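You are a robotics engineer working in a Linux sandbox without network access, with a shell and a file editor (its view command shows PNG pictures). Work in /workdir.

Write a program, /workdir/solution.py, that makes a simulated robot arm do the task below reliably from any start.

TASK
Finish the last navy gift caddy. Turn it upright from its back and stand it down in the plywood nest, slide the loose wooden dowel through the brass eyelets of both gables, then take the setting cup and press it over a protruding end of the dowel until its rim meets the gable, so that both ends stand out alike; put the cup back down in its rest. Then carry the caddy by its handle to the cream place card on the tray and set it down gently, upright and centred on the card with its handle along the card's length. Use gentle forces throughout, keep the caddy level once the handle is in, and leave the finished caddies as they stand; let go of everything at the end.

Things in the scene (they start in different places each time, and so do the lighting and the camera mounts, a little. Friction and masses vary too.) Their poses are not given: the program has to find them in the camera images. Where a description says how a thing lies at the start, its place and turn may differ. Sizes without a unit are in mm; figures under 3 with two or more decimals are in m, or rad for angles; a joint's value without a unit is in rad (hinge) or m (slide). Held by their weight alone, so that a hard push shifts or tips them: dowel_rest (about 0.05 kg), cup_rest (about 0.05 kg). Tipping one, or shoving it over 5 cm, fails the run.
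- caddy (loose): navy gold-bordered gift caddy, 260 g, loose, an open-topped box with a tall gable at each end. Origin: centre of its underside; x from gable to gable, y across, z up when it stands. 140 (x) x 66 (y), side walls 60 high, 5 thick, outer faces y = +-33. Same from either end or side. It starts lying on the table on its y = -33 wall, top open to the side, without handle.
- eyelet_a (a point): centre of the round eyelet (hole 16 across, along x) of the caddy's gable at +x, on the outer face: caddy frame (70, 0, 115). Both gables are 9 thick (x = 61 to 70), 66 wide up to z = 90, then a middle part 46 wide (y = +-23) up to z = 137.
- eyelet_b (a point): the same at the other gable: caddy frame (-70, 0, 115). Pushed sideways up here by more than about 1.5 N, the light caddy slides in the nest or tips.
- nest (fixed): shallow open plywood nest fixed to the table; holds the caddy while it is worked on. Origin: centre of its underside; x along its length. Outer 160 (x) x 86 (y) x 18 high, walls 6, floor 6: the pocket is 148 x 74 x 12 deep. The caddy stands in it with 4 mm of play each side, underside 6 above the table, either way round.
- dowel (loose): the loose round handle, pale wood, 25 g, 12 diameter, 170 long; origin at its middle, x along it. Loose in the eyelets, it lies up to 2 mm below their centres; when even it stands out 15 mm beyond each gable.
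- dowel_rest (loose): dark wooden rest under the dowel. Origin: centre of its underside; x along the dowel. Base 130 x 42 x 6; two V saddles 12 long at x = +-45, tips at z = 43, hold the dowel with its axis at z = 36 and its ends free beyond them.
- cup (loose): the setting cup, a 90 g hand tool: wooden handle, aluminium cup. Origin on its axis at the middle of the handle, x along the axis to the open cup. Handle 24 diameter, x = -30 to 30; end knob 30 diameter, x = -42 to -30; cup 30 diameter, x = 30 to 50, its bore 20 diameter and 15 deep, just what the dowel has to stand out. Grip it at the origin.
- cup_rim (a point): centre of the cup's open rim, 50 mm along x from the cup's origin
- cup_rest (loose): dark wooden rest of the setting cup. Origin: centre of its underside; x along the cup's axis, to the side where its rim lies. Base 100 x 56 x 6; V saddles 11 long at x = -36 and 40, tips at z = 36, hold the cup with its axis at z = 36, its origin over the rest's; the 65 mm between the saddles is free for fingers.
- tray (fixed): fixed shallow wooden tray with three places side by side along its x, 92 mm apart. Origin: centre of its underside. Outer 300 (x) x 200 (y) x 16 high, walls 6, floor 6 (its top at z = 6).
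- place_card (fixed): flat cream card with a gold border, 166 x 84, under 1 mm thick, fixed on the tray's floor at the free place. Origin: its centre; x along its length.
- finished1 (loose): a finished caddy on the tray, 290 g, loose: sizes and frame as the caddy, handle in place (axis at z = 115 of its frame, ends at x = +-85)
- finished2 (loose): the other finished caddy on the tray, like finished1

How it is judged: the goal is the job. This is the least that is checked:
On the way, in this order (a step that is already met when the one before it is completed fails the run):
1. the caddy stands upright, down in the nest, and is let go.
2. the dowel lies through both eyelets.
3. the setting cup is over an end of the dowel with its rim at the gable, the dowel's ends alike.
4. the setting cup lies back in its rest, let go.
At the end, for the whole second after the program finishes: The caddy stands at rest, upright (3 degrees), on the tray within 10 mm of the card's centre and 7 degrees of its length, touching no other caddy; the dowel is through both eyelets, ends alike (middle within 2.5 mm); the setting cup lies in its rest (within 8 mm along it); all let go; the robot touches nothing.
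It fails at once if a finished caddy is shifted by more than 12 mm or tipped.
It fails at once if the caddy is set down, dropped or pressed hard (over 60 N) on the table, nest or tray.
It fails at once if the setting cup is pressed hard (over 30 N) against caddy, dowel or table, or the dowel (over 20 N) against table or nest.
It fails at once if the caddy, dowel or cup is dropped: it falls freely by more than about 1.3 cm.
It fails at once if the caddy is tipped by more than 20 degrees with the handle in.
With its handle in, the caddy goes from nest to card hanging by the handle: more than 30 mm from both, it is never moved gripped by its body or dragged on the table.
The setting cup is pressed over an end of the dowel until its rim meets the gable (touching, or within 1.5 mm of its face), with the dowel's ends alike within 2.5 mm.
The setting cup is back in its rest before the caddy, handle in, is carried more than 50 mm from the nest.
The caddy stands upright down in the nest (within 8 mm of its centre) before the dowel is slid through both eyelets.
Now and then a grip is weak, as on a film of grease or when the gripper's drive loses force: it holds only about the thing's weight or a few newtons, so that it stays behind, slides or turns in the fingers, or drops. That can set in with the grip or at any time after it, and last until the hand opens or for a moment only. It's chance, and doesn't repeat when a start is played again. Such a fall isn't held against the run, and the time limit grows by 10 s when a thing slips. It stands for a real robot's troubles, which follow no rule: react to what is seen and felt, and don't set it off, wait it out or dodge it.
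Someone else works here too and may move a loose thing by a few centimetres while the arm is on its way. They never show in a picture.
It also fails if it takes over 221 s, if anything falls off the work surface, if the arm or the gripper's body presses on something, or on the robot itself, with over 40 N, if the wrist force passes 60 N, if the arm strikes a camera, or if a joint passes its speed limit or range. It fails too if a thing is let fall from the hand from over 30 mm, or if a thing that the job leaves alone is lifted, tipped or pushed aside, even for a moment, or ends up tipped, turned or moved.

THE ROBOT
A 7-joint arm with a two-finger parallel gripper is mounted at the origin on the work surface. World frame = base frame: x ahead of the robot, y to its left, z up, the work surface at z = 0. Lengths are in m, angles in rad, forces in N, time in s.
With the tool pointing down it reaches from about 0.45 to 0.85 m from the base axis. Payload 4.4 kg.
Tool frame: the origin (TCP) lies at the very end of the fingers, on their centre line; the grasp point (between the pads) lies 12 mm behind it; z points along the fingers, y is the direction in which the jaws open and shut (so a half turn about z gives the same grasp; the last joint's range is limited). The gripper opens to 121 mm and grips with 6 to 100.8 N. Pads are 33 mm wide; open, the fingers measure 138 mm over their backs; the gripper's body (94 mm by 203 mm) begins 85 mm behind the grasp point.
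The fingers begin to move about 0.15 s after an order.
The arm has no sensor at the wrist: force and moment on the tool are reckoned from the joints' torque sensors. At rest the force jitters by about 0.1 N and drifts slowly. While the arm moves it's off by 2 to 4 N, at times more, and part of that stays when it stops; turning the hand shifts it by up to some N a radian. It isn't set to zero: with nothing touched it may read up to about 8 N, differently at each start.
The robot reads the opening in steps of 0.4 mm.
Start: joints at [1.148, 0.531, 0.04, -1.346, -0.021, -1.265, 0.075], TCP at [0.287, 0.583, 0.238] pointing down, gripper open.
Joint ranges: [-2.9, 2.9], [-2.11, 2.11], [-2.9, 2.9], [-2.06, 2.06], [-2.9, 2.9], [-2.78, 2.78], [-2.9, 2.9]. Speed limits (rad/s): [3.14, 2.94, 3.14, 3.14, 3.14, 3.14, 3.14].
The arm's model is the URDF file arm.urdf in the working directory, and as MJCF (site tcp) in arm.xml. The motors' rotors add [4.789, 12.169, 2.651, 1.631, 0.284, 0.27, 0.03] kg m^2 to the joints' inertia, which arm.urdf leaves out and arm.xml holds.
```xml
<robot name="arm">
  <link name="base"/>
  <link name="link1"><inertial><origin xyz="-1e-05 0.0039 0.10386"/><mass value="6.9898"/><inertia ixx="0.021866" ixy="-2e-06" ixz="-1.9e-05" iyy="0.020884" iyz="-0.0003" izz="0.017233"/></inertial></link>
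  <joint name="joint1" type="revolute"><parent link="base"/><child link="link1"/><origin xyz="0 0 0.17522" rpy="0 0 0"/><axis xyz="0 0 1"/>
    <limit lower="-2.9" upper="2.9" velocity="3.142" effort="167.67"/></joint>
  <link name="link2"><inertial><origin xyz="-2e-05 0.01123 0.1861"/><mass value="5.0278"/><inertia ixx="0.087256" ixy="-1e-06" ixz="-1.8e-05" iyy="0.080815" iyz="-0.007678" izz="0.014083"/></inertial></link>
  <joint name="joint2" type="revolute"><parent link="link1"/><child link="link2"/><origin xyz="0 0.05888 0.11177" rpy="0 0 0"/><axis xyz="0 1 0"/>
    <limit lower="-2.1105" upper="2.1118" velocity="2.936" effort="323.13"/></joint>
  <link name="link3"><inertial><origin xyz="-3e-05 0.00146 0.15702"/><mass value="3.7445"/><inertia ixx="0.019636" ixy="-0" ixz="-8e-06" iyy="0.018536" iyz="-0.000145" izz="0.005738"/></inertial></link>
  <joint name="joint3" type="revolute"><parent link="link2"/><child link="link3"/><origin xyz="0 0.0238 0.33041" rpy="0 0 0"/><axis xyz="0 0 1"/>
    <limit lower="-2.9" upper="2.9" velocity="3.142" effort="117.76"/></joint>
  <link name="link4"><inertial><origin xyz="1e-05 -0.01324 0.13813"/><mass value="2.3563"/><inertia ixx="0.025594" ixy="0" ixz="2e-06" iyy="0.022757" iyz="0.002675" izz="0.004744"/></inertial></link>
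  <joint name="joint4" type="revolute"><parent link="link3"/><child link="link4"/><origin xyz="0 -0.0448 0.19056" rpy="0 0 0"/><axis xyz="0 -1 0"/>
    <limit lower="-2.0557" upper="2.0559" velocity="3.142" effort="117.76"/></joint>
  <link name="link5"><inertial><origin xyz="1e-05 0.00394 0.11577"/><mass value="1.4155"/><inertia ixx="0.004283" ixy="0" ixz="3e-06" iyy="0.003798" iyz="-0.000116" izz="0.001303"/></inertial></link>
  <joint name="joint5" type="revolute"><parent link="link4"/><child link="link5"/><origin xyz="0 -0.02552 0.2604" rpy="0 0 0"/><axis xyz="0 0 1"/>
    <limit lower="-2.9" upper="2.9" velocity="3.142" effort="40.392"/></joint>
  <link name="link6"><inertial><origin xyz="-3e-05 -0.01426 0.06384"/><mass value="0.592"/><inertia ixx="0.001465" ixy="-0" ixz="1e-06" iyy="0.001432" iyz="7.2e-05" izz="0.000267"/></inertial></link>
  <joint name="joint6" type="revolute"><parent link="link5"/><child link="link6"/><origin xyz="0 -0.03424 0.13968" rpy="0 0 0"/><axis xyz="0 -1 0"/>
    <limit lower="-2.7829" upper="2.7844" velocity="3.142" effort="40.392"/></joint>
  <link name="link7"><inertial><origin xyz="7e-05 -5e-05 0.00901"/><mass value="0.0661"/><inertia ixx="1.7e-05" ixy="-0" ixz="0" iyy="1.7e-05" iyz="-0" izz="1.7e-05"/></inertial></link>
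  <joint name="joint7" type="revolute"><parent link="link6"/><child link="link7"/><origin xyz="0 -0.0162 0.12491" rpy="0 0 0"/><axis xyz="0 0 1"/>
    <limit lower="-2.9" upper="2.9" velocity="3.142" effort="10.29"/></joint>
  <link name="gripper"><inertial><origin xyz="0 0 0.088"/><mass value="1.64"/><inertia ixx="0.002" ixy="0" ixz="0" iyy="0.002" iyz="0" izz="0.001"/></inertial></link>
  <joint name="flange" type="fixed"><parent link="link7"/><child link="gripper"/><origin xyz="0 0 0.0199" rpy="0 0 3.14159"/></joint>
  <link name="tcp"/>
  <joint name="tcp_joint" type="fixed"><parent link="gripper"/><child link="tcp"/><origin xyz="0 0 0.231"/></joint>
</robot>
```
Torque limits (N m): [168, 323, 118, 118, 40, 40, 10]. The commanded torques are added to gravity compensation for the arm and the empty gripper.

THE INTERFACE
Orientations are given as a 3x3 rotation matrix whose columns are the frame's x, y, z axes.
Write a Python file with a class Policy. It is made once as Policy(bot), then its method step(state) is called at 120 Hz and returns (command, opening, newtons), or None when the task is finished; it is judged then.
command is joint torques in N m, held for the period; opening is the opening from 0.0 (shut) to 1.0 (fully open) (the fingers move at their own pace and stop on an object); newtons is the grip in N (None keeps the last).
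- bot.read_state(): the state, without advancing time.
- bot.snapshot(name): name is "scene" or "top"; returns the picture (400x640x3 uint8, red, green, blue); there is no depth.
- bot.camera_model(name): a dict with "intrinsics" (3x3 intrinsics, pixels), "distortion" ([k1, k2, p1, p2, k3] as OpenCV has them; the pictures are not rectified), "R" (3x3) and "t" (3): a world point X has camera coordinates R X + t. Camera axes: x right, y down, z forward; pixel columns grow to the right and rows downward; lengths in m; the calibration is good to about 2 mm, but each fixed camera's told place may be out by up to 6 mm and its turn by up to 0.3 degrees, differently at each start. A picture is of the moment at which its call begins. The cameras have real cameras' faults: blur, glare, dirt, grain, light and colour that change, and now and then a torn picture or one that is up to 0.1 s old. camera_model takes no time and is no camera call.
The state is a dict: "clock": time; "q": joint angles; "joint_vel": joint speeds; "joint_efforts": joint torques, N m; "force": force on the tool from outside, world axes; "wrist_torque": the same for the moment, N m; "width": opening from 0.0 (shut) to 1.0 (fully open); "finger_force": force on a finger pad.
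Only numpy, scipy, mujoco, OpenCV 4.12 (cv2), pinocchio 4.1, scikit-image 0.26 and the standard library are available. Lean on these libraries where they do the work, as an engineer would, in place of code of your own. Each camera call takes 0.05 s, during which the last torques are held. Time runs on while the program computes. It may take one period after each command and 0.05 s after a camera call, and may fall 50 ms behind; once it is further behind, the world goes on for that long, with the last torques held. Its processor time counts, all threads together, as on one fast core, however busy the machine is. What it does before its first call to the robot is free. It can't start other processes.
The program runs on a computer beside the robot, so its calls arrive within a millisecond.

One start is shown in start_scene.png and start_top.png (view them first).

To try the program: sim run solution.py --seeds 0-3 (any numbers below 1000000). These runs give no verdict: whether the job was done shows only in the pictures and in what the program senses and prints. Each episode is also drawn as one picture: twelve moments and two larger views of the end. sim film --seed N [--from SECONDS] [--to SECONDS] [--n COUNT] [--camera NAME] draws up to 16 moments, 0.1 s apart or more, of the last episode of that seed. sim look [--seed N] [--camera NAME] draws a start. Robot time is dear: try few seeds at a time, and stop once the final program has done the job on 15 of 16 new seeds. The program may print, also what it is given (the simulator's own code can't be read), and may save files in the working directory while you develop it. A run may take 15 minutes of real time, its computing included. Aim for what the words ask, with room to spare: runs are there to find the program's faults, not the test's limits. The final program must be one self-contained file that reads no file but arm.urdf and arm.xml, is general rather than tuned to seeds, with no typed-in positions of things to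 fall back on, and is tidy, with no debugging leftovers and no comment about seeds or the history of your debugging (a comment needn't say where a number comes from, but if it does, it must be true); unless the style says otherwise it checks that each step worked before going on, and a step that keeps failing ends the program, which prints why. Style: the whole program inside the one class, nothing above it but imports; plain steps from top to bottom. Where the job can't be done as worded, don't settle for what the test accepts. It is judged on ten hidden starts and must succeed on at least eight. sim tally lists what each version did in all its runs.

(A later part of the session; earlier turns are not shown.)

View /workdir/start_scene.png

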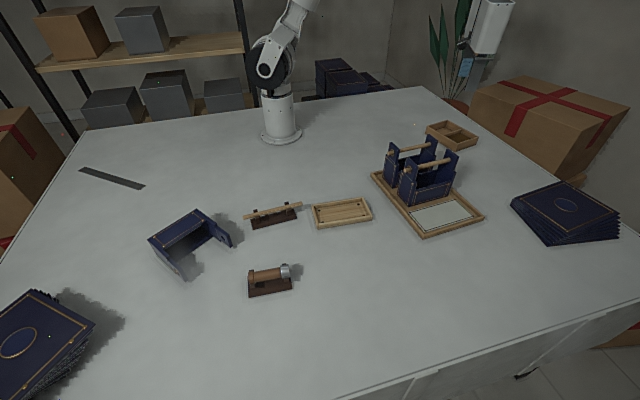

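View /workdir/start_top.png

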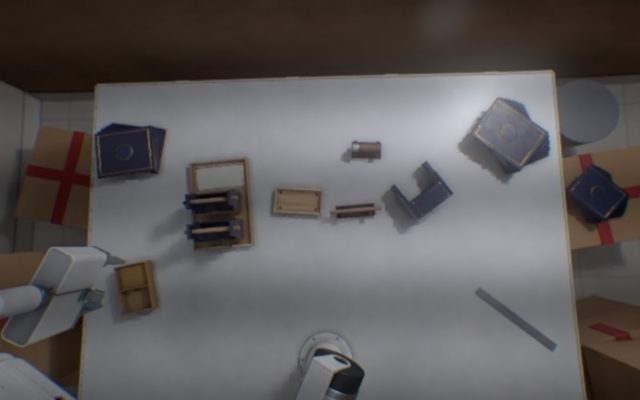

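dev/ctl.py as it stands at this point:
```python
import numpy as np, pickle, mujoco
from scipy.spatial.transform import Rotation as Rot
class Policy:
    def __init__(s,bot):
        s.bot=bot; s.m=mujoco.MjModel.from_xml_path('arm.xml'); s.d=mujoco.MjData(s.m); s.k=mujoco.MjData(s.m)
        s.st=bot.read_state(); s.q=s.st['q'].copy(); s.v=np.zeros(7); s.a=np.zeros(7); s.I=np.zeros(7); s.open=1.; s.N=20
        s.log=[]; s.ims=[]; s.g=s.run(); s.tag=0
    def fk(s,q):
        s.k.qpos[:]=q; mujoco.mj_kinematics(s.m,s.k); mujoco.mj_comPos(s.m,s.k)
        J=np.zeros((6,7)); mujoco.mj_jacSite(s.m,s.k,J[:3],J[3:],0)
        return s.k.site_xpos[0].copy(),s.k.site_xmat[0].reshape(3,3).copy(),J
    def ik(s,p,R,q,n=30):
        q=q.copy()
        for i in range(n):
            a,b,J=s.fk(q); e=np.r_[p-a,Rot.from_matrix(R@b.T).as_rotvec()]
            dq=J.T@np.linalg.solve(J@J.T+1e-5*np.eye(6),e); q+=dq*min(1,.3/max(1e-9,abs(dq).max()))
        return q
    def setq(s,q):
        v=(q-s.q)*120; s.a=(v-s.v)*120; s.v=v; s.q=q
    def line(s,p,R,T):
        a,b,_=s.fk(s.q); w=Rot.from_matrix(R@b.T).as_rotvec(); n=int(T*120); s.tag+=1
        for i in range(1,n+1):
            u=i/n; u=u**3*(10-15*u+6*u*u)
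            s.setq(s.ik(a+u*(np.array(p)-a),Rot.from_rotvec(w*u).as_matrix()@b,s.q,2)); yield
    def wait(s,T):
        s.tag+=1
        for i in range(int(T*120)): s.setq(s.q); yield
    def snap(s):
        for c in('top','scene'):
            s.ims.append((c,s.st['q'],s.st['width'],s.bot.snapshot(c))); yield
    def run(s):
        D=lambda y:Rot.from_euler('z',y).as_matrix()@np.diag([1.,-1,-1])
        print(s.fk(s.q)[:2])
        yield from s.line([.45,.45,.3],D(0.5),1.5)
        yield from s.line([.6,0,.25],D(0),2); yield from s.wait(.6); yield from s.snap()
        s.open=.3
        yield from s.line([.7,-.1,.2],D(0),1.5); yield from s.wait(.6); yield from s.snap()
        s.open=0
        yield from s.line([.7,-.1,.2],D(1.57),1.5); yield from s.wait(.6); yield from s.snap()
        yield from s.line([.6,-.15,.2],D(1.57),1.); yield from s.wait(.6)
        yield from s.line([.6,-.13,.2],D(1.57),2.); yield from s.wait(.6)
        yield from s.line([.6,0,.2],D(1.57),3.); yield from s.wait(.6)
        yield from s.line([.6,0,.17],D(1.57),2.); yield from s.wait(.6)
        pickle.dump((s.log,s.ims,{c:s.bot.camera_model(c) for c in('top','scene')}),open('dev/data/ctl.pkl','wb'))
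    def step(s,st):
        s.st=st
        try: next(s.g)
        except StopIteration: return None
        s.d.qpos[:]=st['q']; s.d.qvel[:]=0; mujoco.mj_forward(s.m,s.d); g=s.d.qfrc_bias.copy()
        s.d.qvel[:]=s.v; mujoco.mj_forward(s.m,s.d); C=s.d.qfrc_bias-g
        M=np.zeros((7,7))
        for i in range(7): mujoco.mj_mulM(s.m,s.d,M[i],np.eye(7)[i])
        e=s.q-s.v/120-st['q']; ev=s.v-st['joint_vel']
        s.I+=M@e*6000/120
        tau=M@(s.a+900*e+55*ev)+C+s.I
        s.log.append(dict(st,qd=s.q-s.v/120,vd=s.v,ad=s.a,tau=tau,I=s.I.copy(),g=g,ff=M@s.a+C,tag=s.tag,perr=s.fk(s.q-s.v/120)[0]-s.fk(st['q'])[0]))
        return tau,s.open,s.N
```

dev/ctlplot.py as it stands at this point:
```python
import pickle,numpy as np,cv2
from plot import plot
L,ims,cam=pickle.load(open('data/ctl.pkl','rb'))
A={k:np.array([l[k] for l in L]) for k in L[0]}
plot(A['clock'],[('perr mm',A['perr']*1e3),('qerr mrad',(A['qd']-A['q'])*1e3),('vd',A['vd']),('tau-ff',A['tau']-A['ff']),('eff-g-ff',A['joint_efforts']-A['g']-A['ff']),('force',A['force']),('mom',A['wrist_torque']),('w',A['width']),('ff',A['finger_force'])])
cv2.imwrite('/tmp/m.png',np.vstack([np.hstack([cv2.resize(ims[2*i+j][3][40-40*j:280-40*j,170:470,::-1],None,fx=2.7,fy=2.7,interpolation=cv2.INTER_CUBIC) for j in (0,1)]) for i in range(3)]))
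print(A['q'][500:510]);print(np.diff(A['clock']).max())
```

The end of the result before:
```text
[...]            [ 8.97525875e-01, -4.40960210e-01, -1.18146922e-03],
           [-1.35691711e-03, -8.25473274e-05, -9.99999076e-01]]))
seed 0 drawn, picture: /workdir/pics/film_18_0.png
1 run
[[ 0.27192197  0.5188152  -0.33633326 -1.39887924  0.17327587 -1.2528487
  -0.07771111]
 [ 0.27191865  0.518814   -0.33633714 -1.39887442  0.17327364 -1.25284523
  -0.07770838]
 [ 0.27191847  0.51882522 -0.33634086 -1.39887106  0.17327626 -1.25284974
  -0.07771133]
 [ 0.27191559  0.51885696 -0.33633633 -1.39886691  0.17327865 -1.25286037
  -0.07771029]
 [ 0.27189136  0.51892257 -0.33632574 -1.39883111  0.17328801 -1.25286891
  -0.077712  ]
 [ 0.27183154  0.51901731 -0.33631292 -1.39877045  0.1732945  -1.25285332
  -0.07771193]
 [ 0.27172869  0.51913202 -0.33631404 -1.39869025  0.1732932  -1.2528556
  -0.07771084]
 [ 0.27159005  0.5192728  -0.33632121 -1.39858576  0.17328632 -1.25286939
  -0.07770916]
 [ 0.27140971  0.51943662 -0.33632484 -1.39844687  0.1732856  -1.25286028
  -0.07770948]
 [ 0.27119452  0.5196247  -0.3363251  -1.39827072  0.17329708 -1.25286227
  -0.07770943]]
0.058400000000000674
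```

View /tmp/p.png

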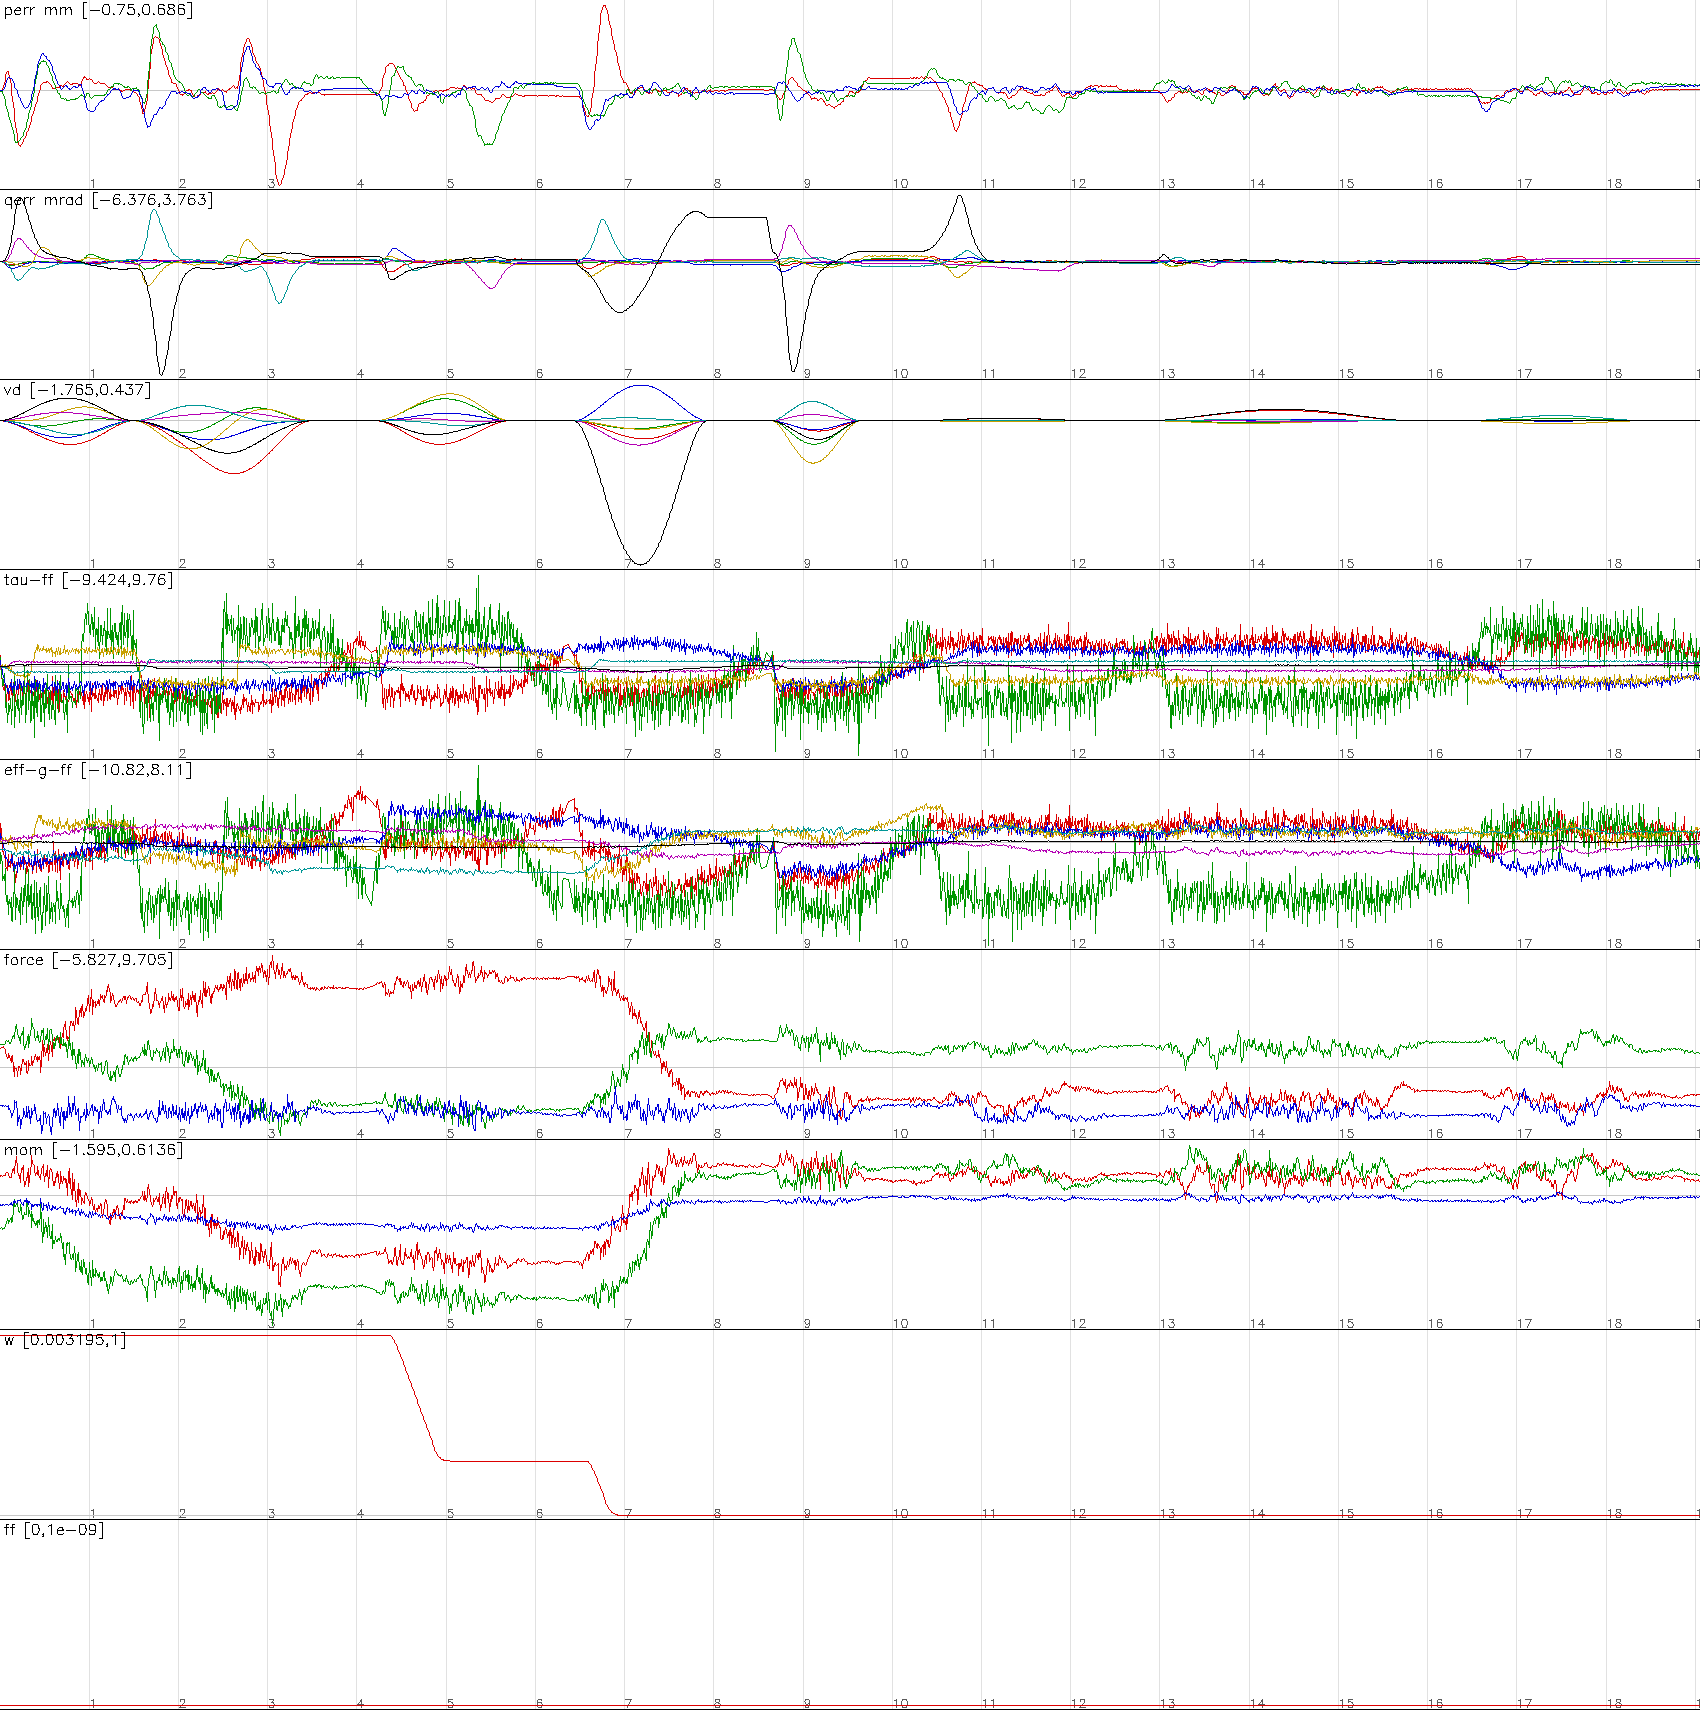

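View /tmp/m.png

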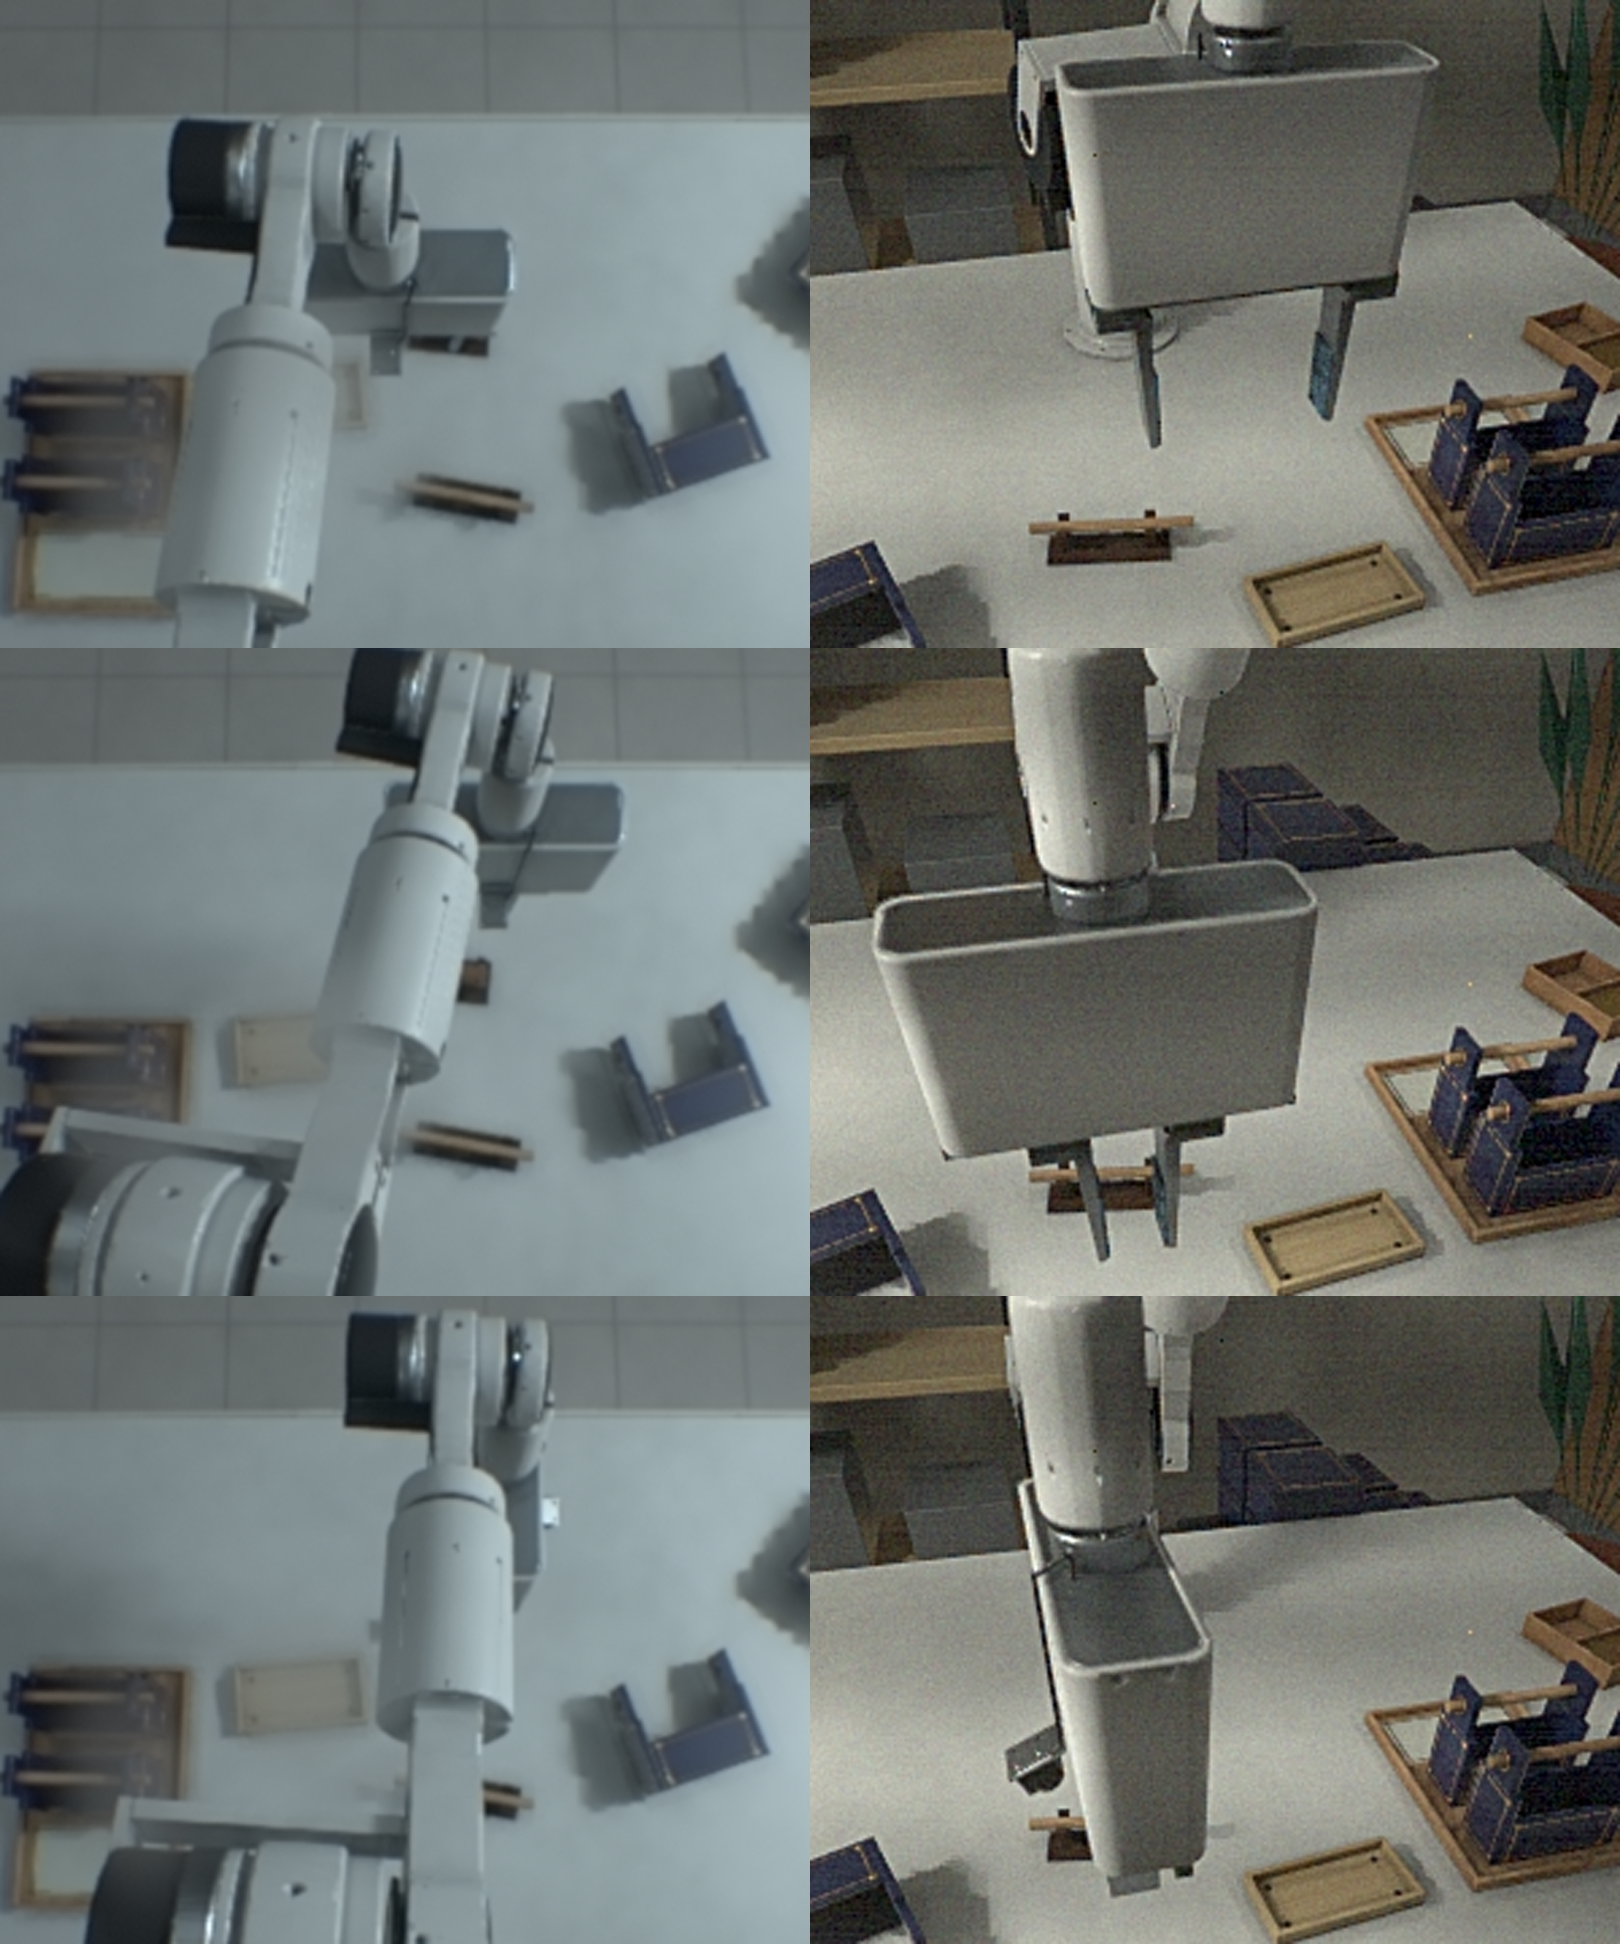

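```bash
cd /workdir; cat > dev/mk.py <<'E'
s=open('dev/ctl.py').read()
a=s.index("        print(s.fk(s.q)[:2])"); b=s.index("        pickle.dump")
s=s[:a]+'''        T=lambda y,t=0,r=0:Rot.from_euler('yx',[t,r]).as_matrix()@D(y)
        yield from s.snap()
        yield from s.line([.45,.45,.3],D(0.5),1.2)
        for p,R,o,dur in [([.62,.12,.2],T(0),1,1.8),([.65,.05,.08],T(0),1,1),([.78,-.05,.1],T(0),.5,1),([.6,-.3,.12],T(0),1,1.4),([.5,-.1,.1],T(0),1,1.2),
              ([.8,-.08,.25],T(0,-.5),1,1.8),([.86,-.1,.35],T(0,-.8),.6,1),([.86,-.1,.35],T(1.57,-.8),.6,1.5),([.8,-.08,.2],T(1.57,-.5),.6,1),([.8,-.08,.2],T(.8,-.5),1,1),
              ([.65,.05,.12],T(0,0,.8),1,1.8),([.65,.05,.12],T(1.57,0,.8),1,1.8)]:
            s.open=o
            yield from s.line(p,R,dur); yield from s.wait(.25); yield from s.snap()
'''+s[b:].replace('ctl.pkl','fing.pkl')
open('dev/fing.py','w').write(s)
E
python dev/mk.py; sim run dev/fing.py --seeds 3; cd dev; cat > fv.py <<'E'
import pickle,numpy as np,cv2,mujoco
L,ims,cam=pickle.load(open('data/fing.pkl','rb'))
m=mujoco.MjModel.from_xml_path('../arm.xml'); d=mujoco.MjData(m)
out={'top':[],'scene':[]}
for c,q,w,im in ims[2:]:
    d.qpos[:]=q; mujoco.mj_kinematics(m,d); p=d.site_xpos[0]; R=d.site_xmat[0].reshape(3,3)
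    C=cam[c]; pr=lambda X:cv2.projectPoints(np.array(X,float)@R.T+p,cv2.Rodrigues(C['R'])[0],C['t'],C['intrinsics'],np.array(C['distortion']))[0][:,0]
    u=pr([[0,0,-.06]])[0]; z=(C['R']@p+C['t'])[2]; S=z*450/.25/C['intrinsics'][0,0]
    A=np.array([[S,0,225-S*u[0]],[0,S,225-S*u[1]]]); o=cv2.warpAffine(im[...,::-1].copy(),A,(450,450),flags=cv2.INTER_CUBIC)
    for X in pr([[x,y*w*.0605,0] for x in(-.0165,.0165) for y in(-1,1)]): cv2.circle(o,tuple((A@np.r_[X,1]).astype(int)),1,(0,0,255),-1)
    out[c].append(o)
for c in out: cv2.imwrite(f'/tmp/{c}.png',np.vstack([np.hstack(out[c][i:i+4]) for i in range(0,12,4)]))
E
python fv.py
```

View /tmp/scene.png

View /tmp/top.png

```text
seed 3: ran (23.42 s, 0.11 s of it while the program computed)
  peaks (forces smoothed over 0.04 s; joint_speed as a share of its limit): {'wrist_N': 1.61, 'joint_speed': 0.49}; upsets: ['caddy was moved 25 mm at 6.9 s']
seed 3 drawn, picture: /workdir/pics/film_19_3.png
1 run
```

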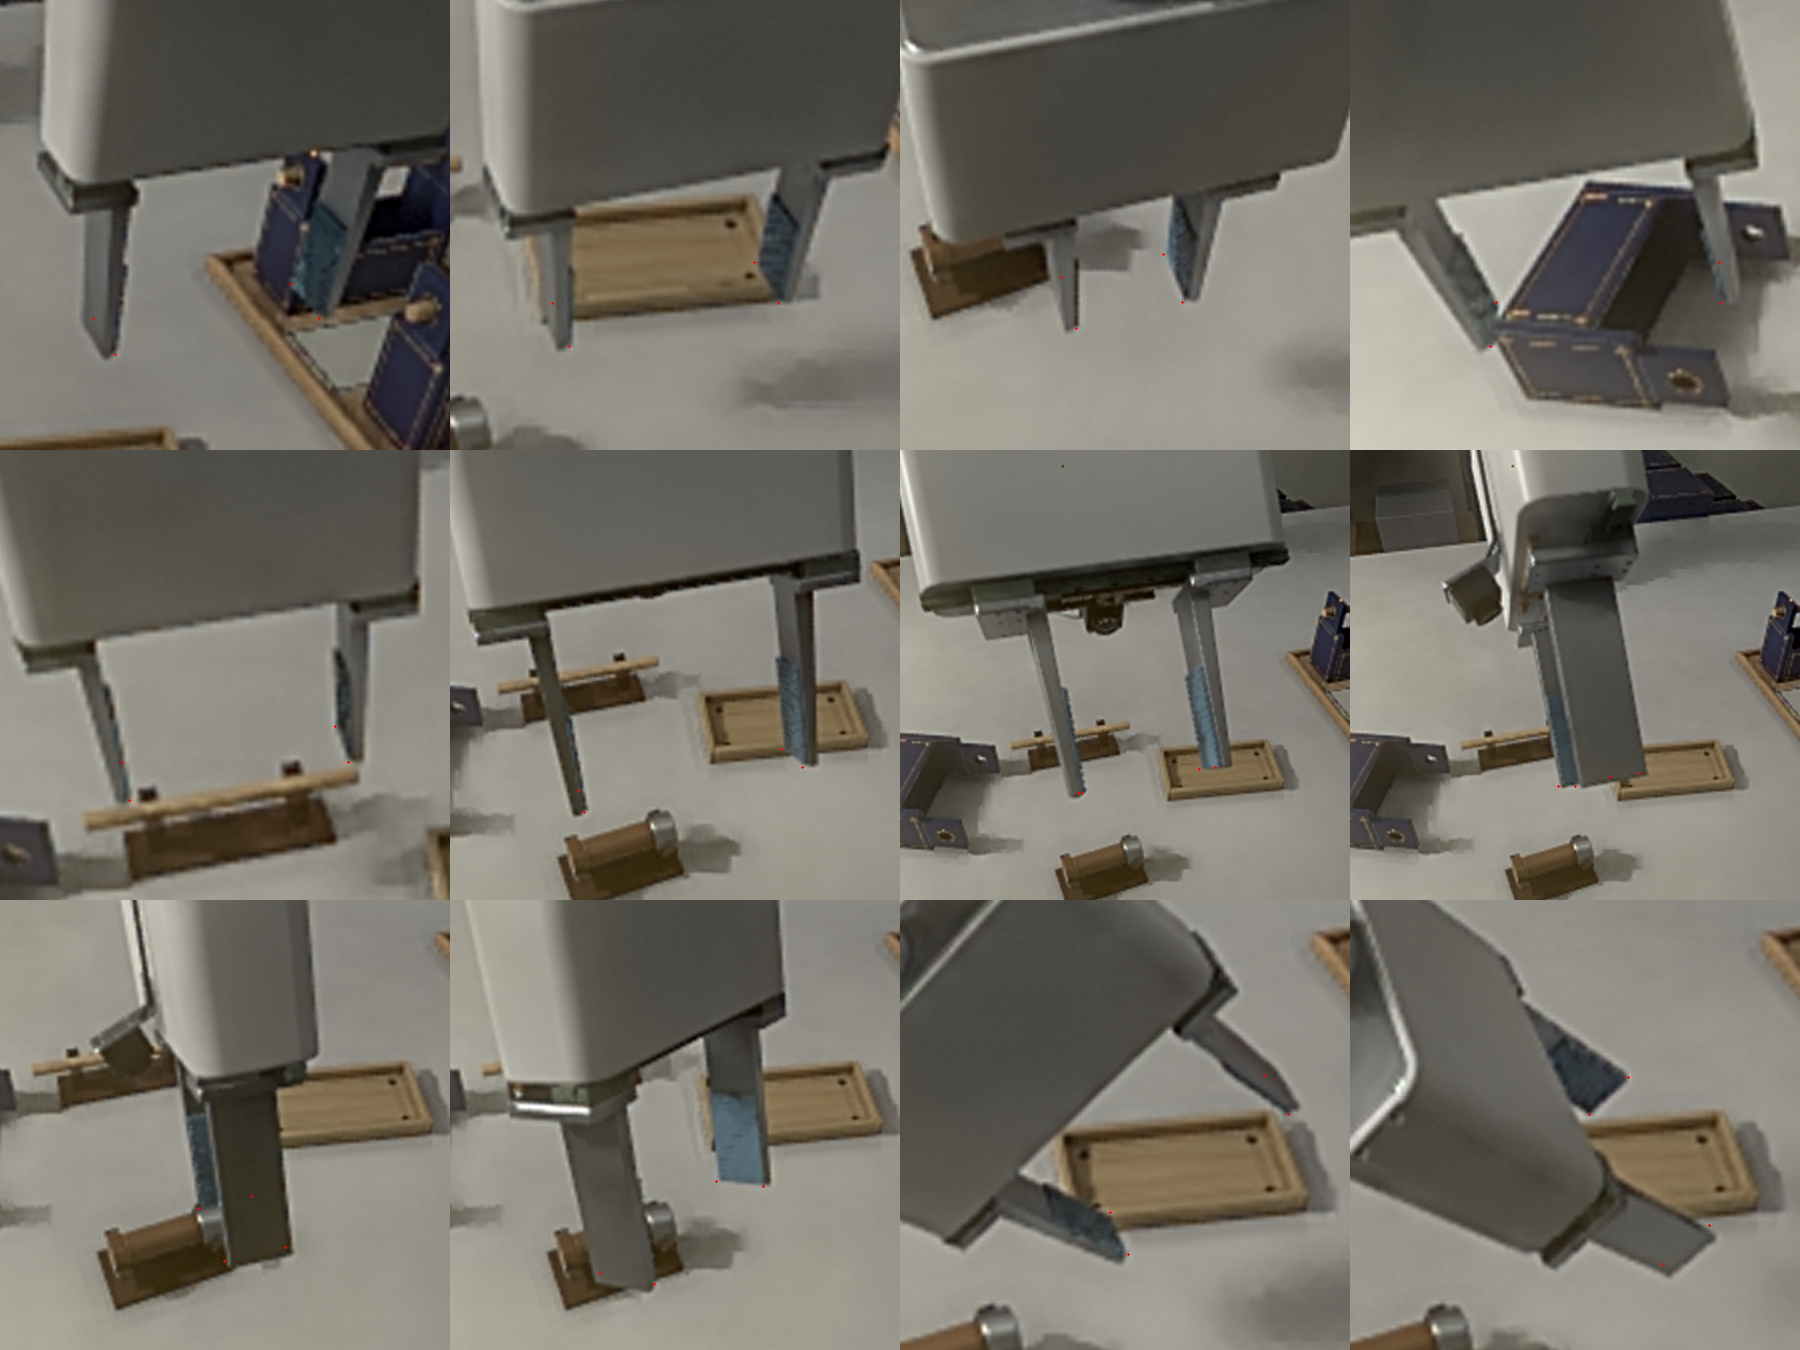

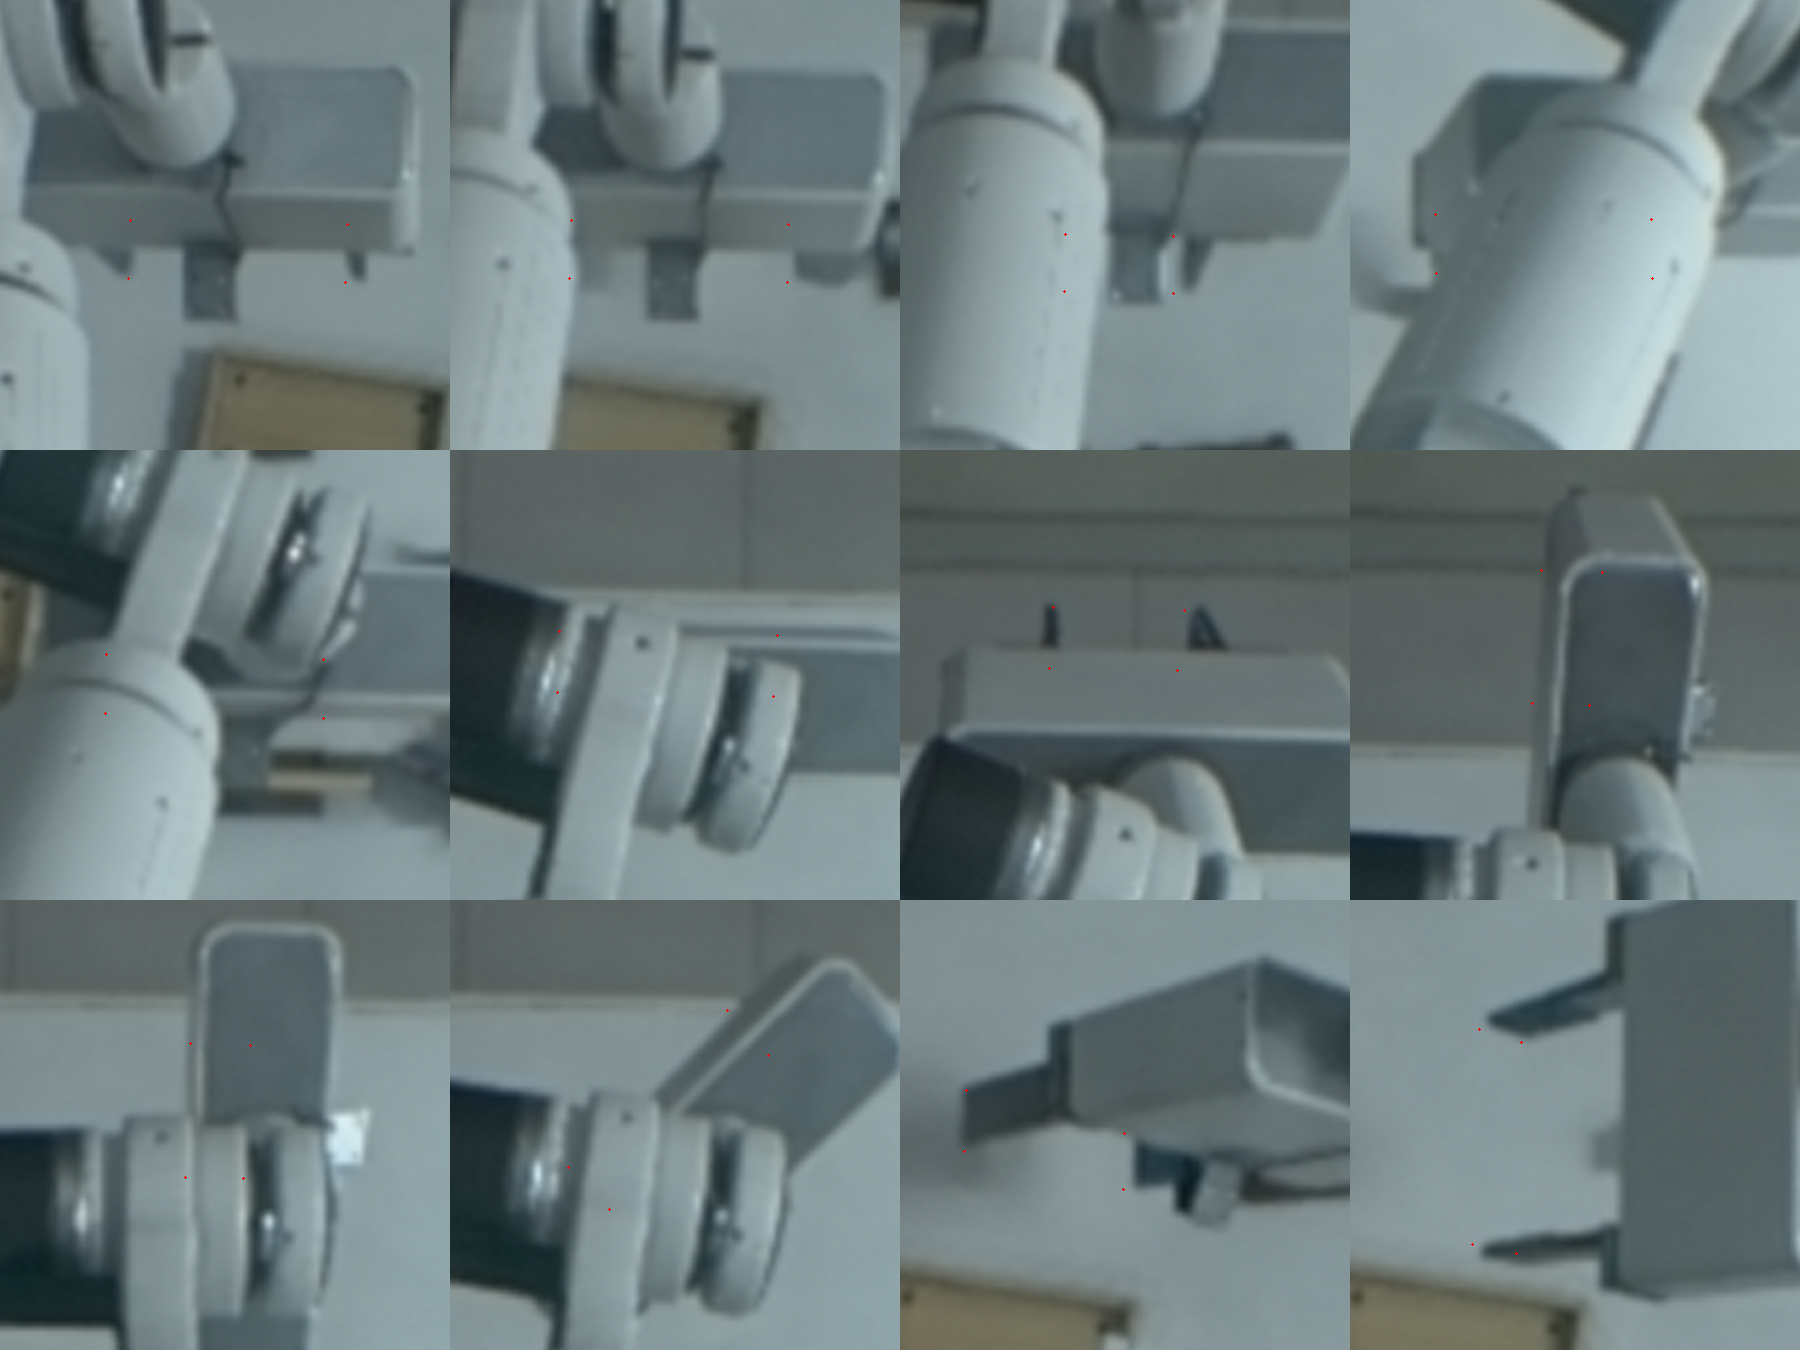

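```bash
cd /workdir/dev; cat > nv.py <<'E'
import pickle,glob,cv2,numpy as np,time
def pr(C,X): return cv2.projectPoints(np.array(X,float),cv2.Rodrigues(C['R'])[0],C['t'],C['intrinsics'],np.array(C['distortion']))[0][:,0]
def ortho(C,im,z=0,s=.003):
    x,y=np.meshgrid(np.arange(.95,.25,-s),np.arange(.6,-.6,-s),indexing='ij')
    u=pr(C,np.stack([x,y,0*x+z],-1).reshape(-1,3)).reshape(*x.shape,2).astype(np.float32)
    return cv2.remap(im,u,None,cv2.INTER_LINEAR)
def norm(C,im):
    im=im.astype(np.float32)
    x,y=np.mgrid[.25:.92:.03,-.55:.55:.03]; u=pr(C,np.stack([x,y,0*x],-1).reshape(-1,3)).astype(np.float32)
    v=np.log(cv2.remap(cv2.blur(im,(3,3)),u[None],None,cv2.INTER_LINEAR)[0]+3)
    B=lambda u:np.stack([((u[...,0]-320)/200)**i*((u[...,1]-200)/200)**j for i in range(4) for j in range(4-i)],-1)
    A=B(u); fit=np.median(v,0)
    for k in range(6):
        r=v-fit; w=1/(1+(r.mean(1)/.12)**2+((r[:,0]-r[:,2])/.06)**2)
        c=np.linalg.lstsq(A*w[:,None],v*w[:,None],rcond=None)[0]; fit=A@c
    g=np.stack(np.meshgrid(np.arange(8,640,16),np.arange(8,400,16)),-1)
    bg=cv2.resize(np.exp(np.clip(B(g)@c,fit.min(0),fit.max(0))).astype(np.float32),(640,400))
    return im/bg
rows=[]
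for f in sorted(glob.glob('data/s_*.pkl'))[::2]:
    d=pickle.load(open(f,'rb')); row=[]
    for c in('top','scene'):
        n=ortho(d['cam'][c],norm(d['cam'][c],np.mean(d['im'][c][:2],0)))
        row+=[np.clip(n[...,::-1]*190,0,255),np.clip(128+300*(n[...,0]-n[...,2]),0,255)[...,None].repeat(3,2)]
    rows.append(np.hstack(row))
cv2.imwrite('/tmp/m.png',np.vstack(rows))
E
python nv.py
```

View /tmp/m.png

```text
[ WARN:0@0.722] global loadsave.cpp:1063 imwrite_ Unsupported depth image for selected encoder is fallbacked to CV_8U.
```

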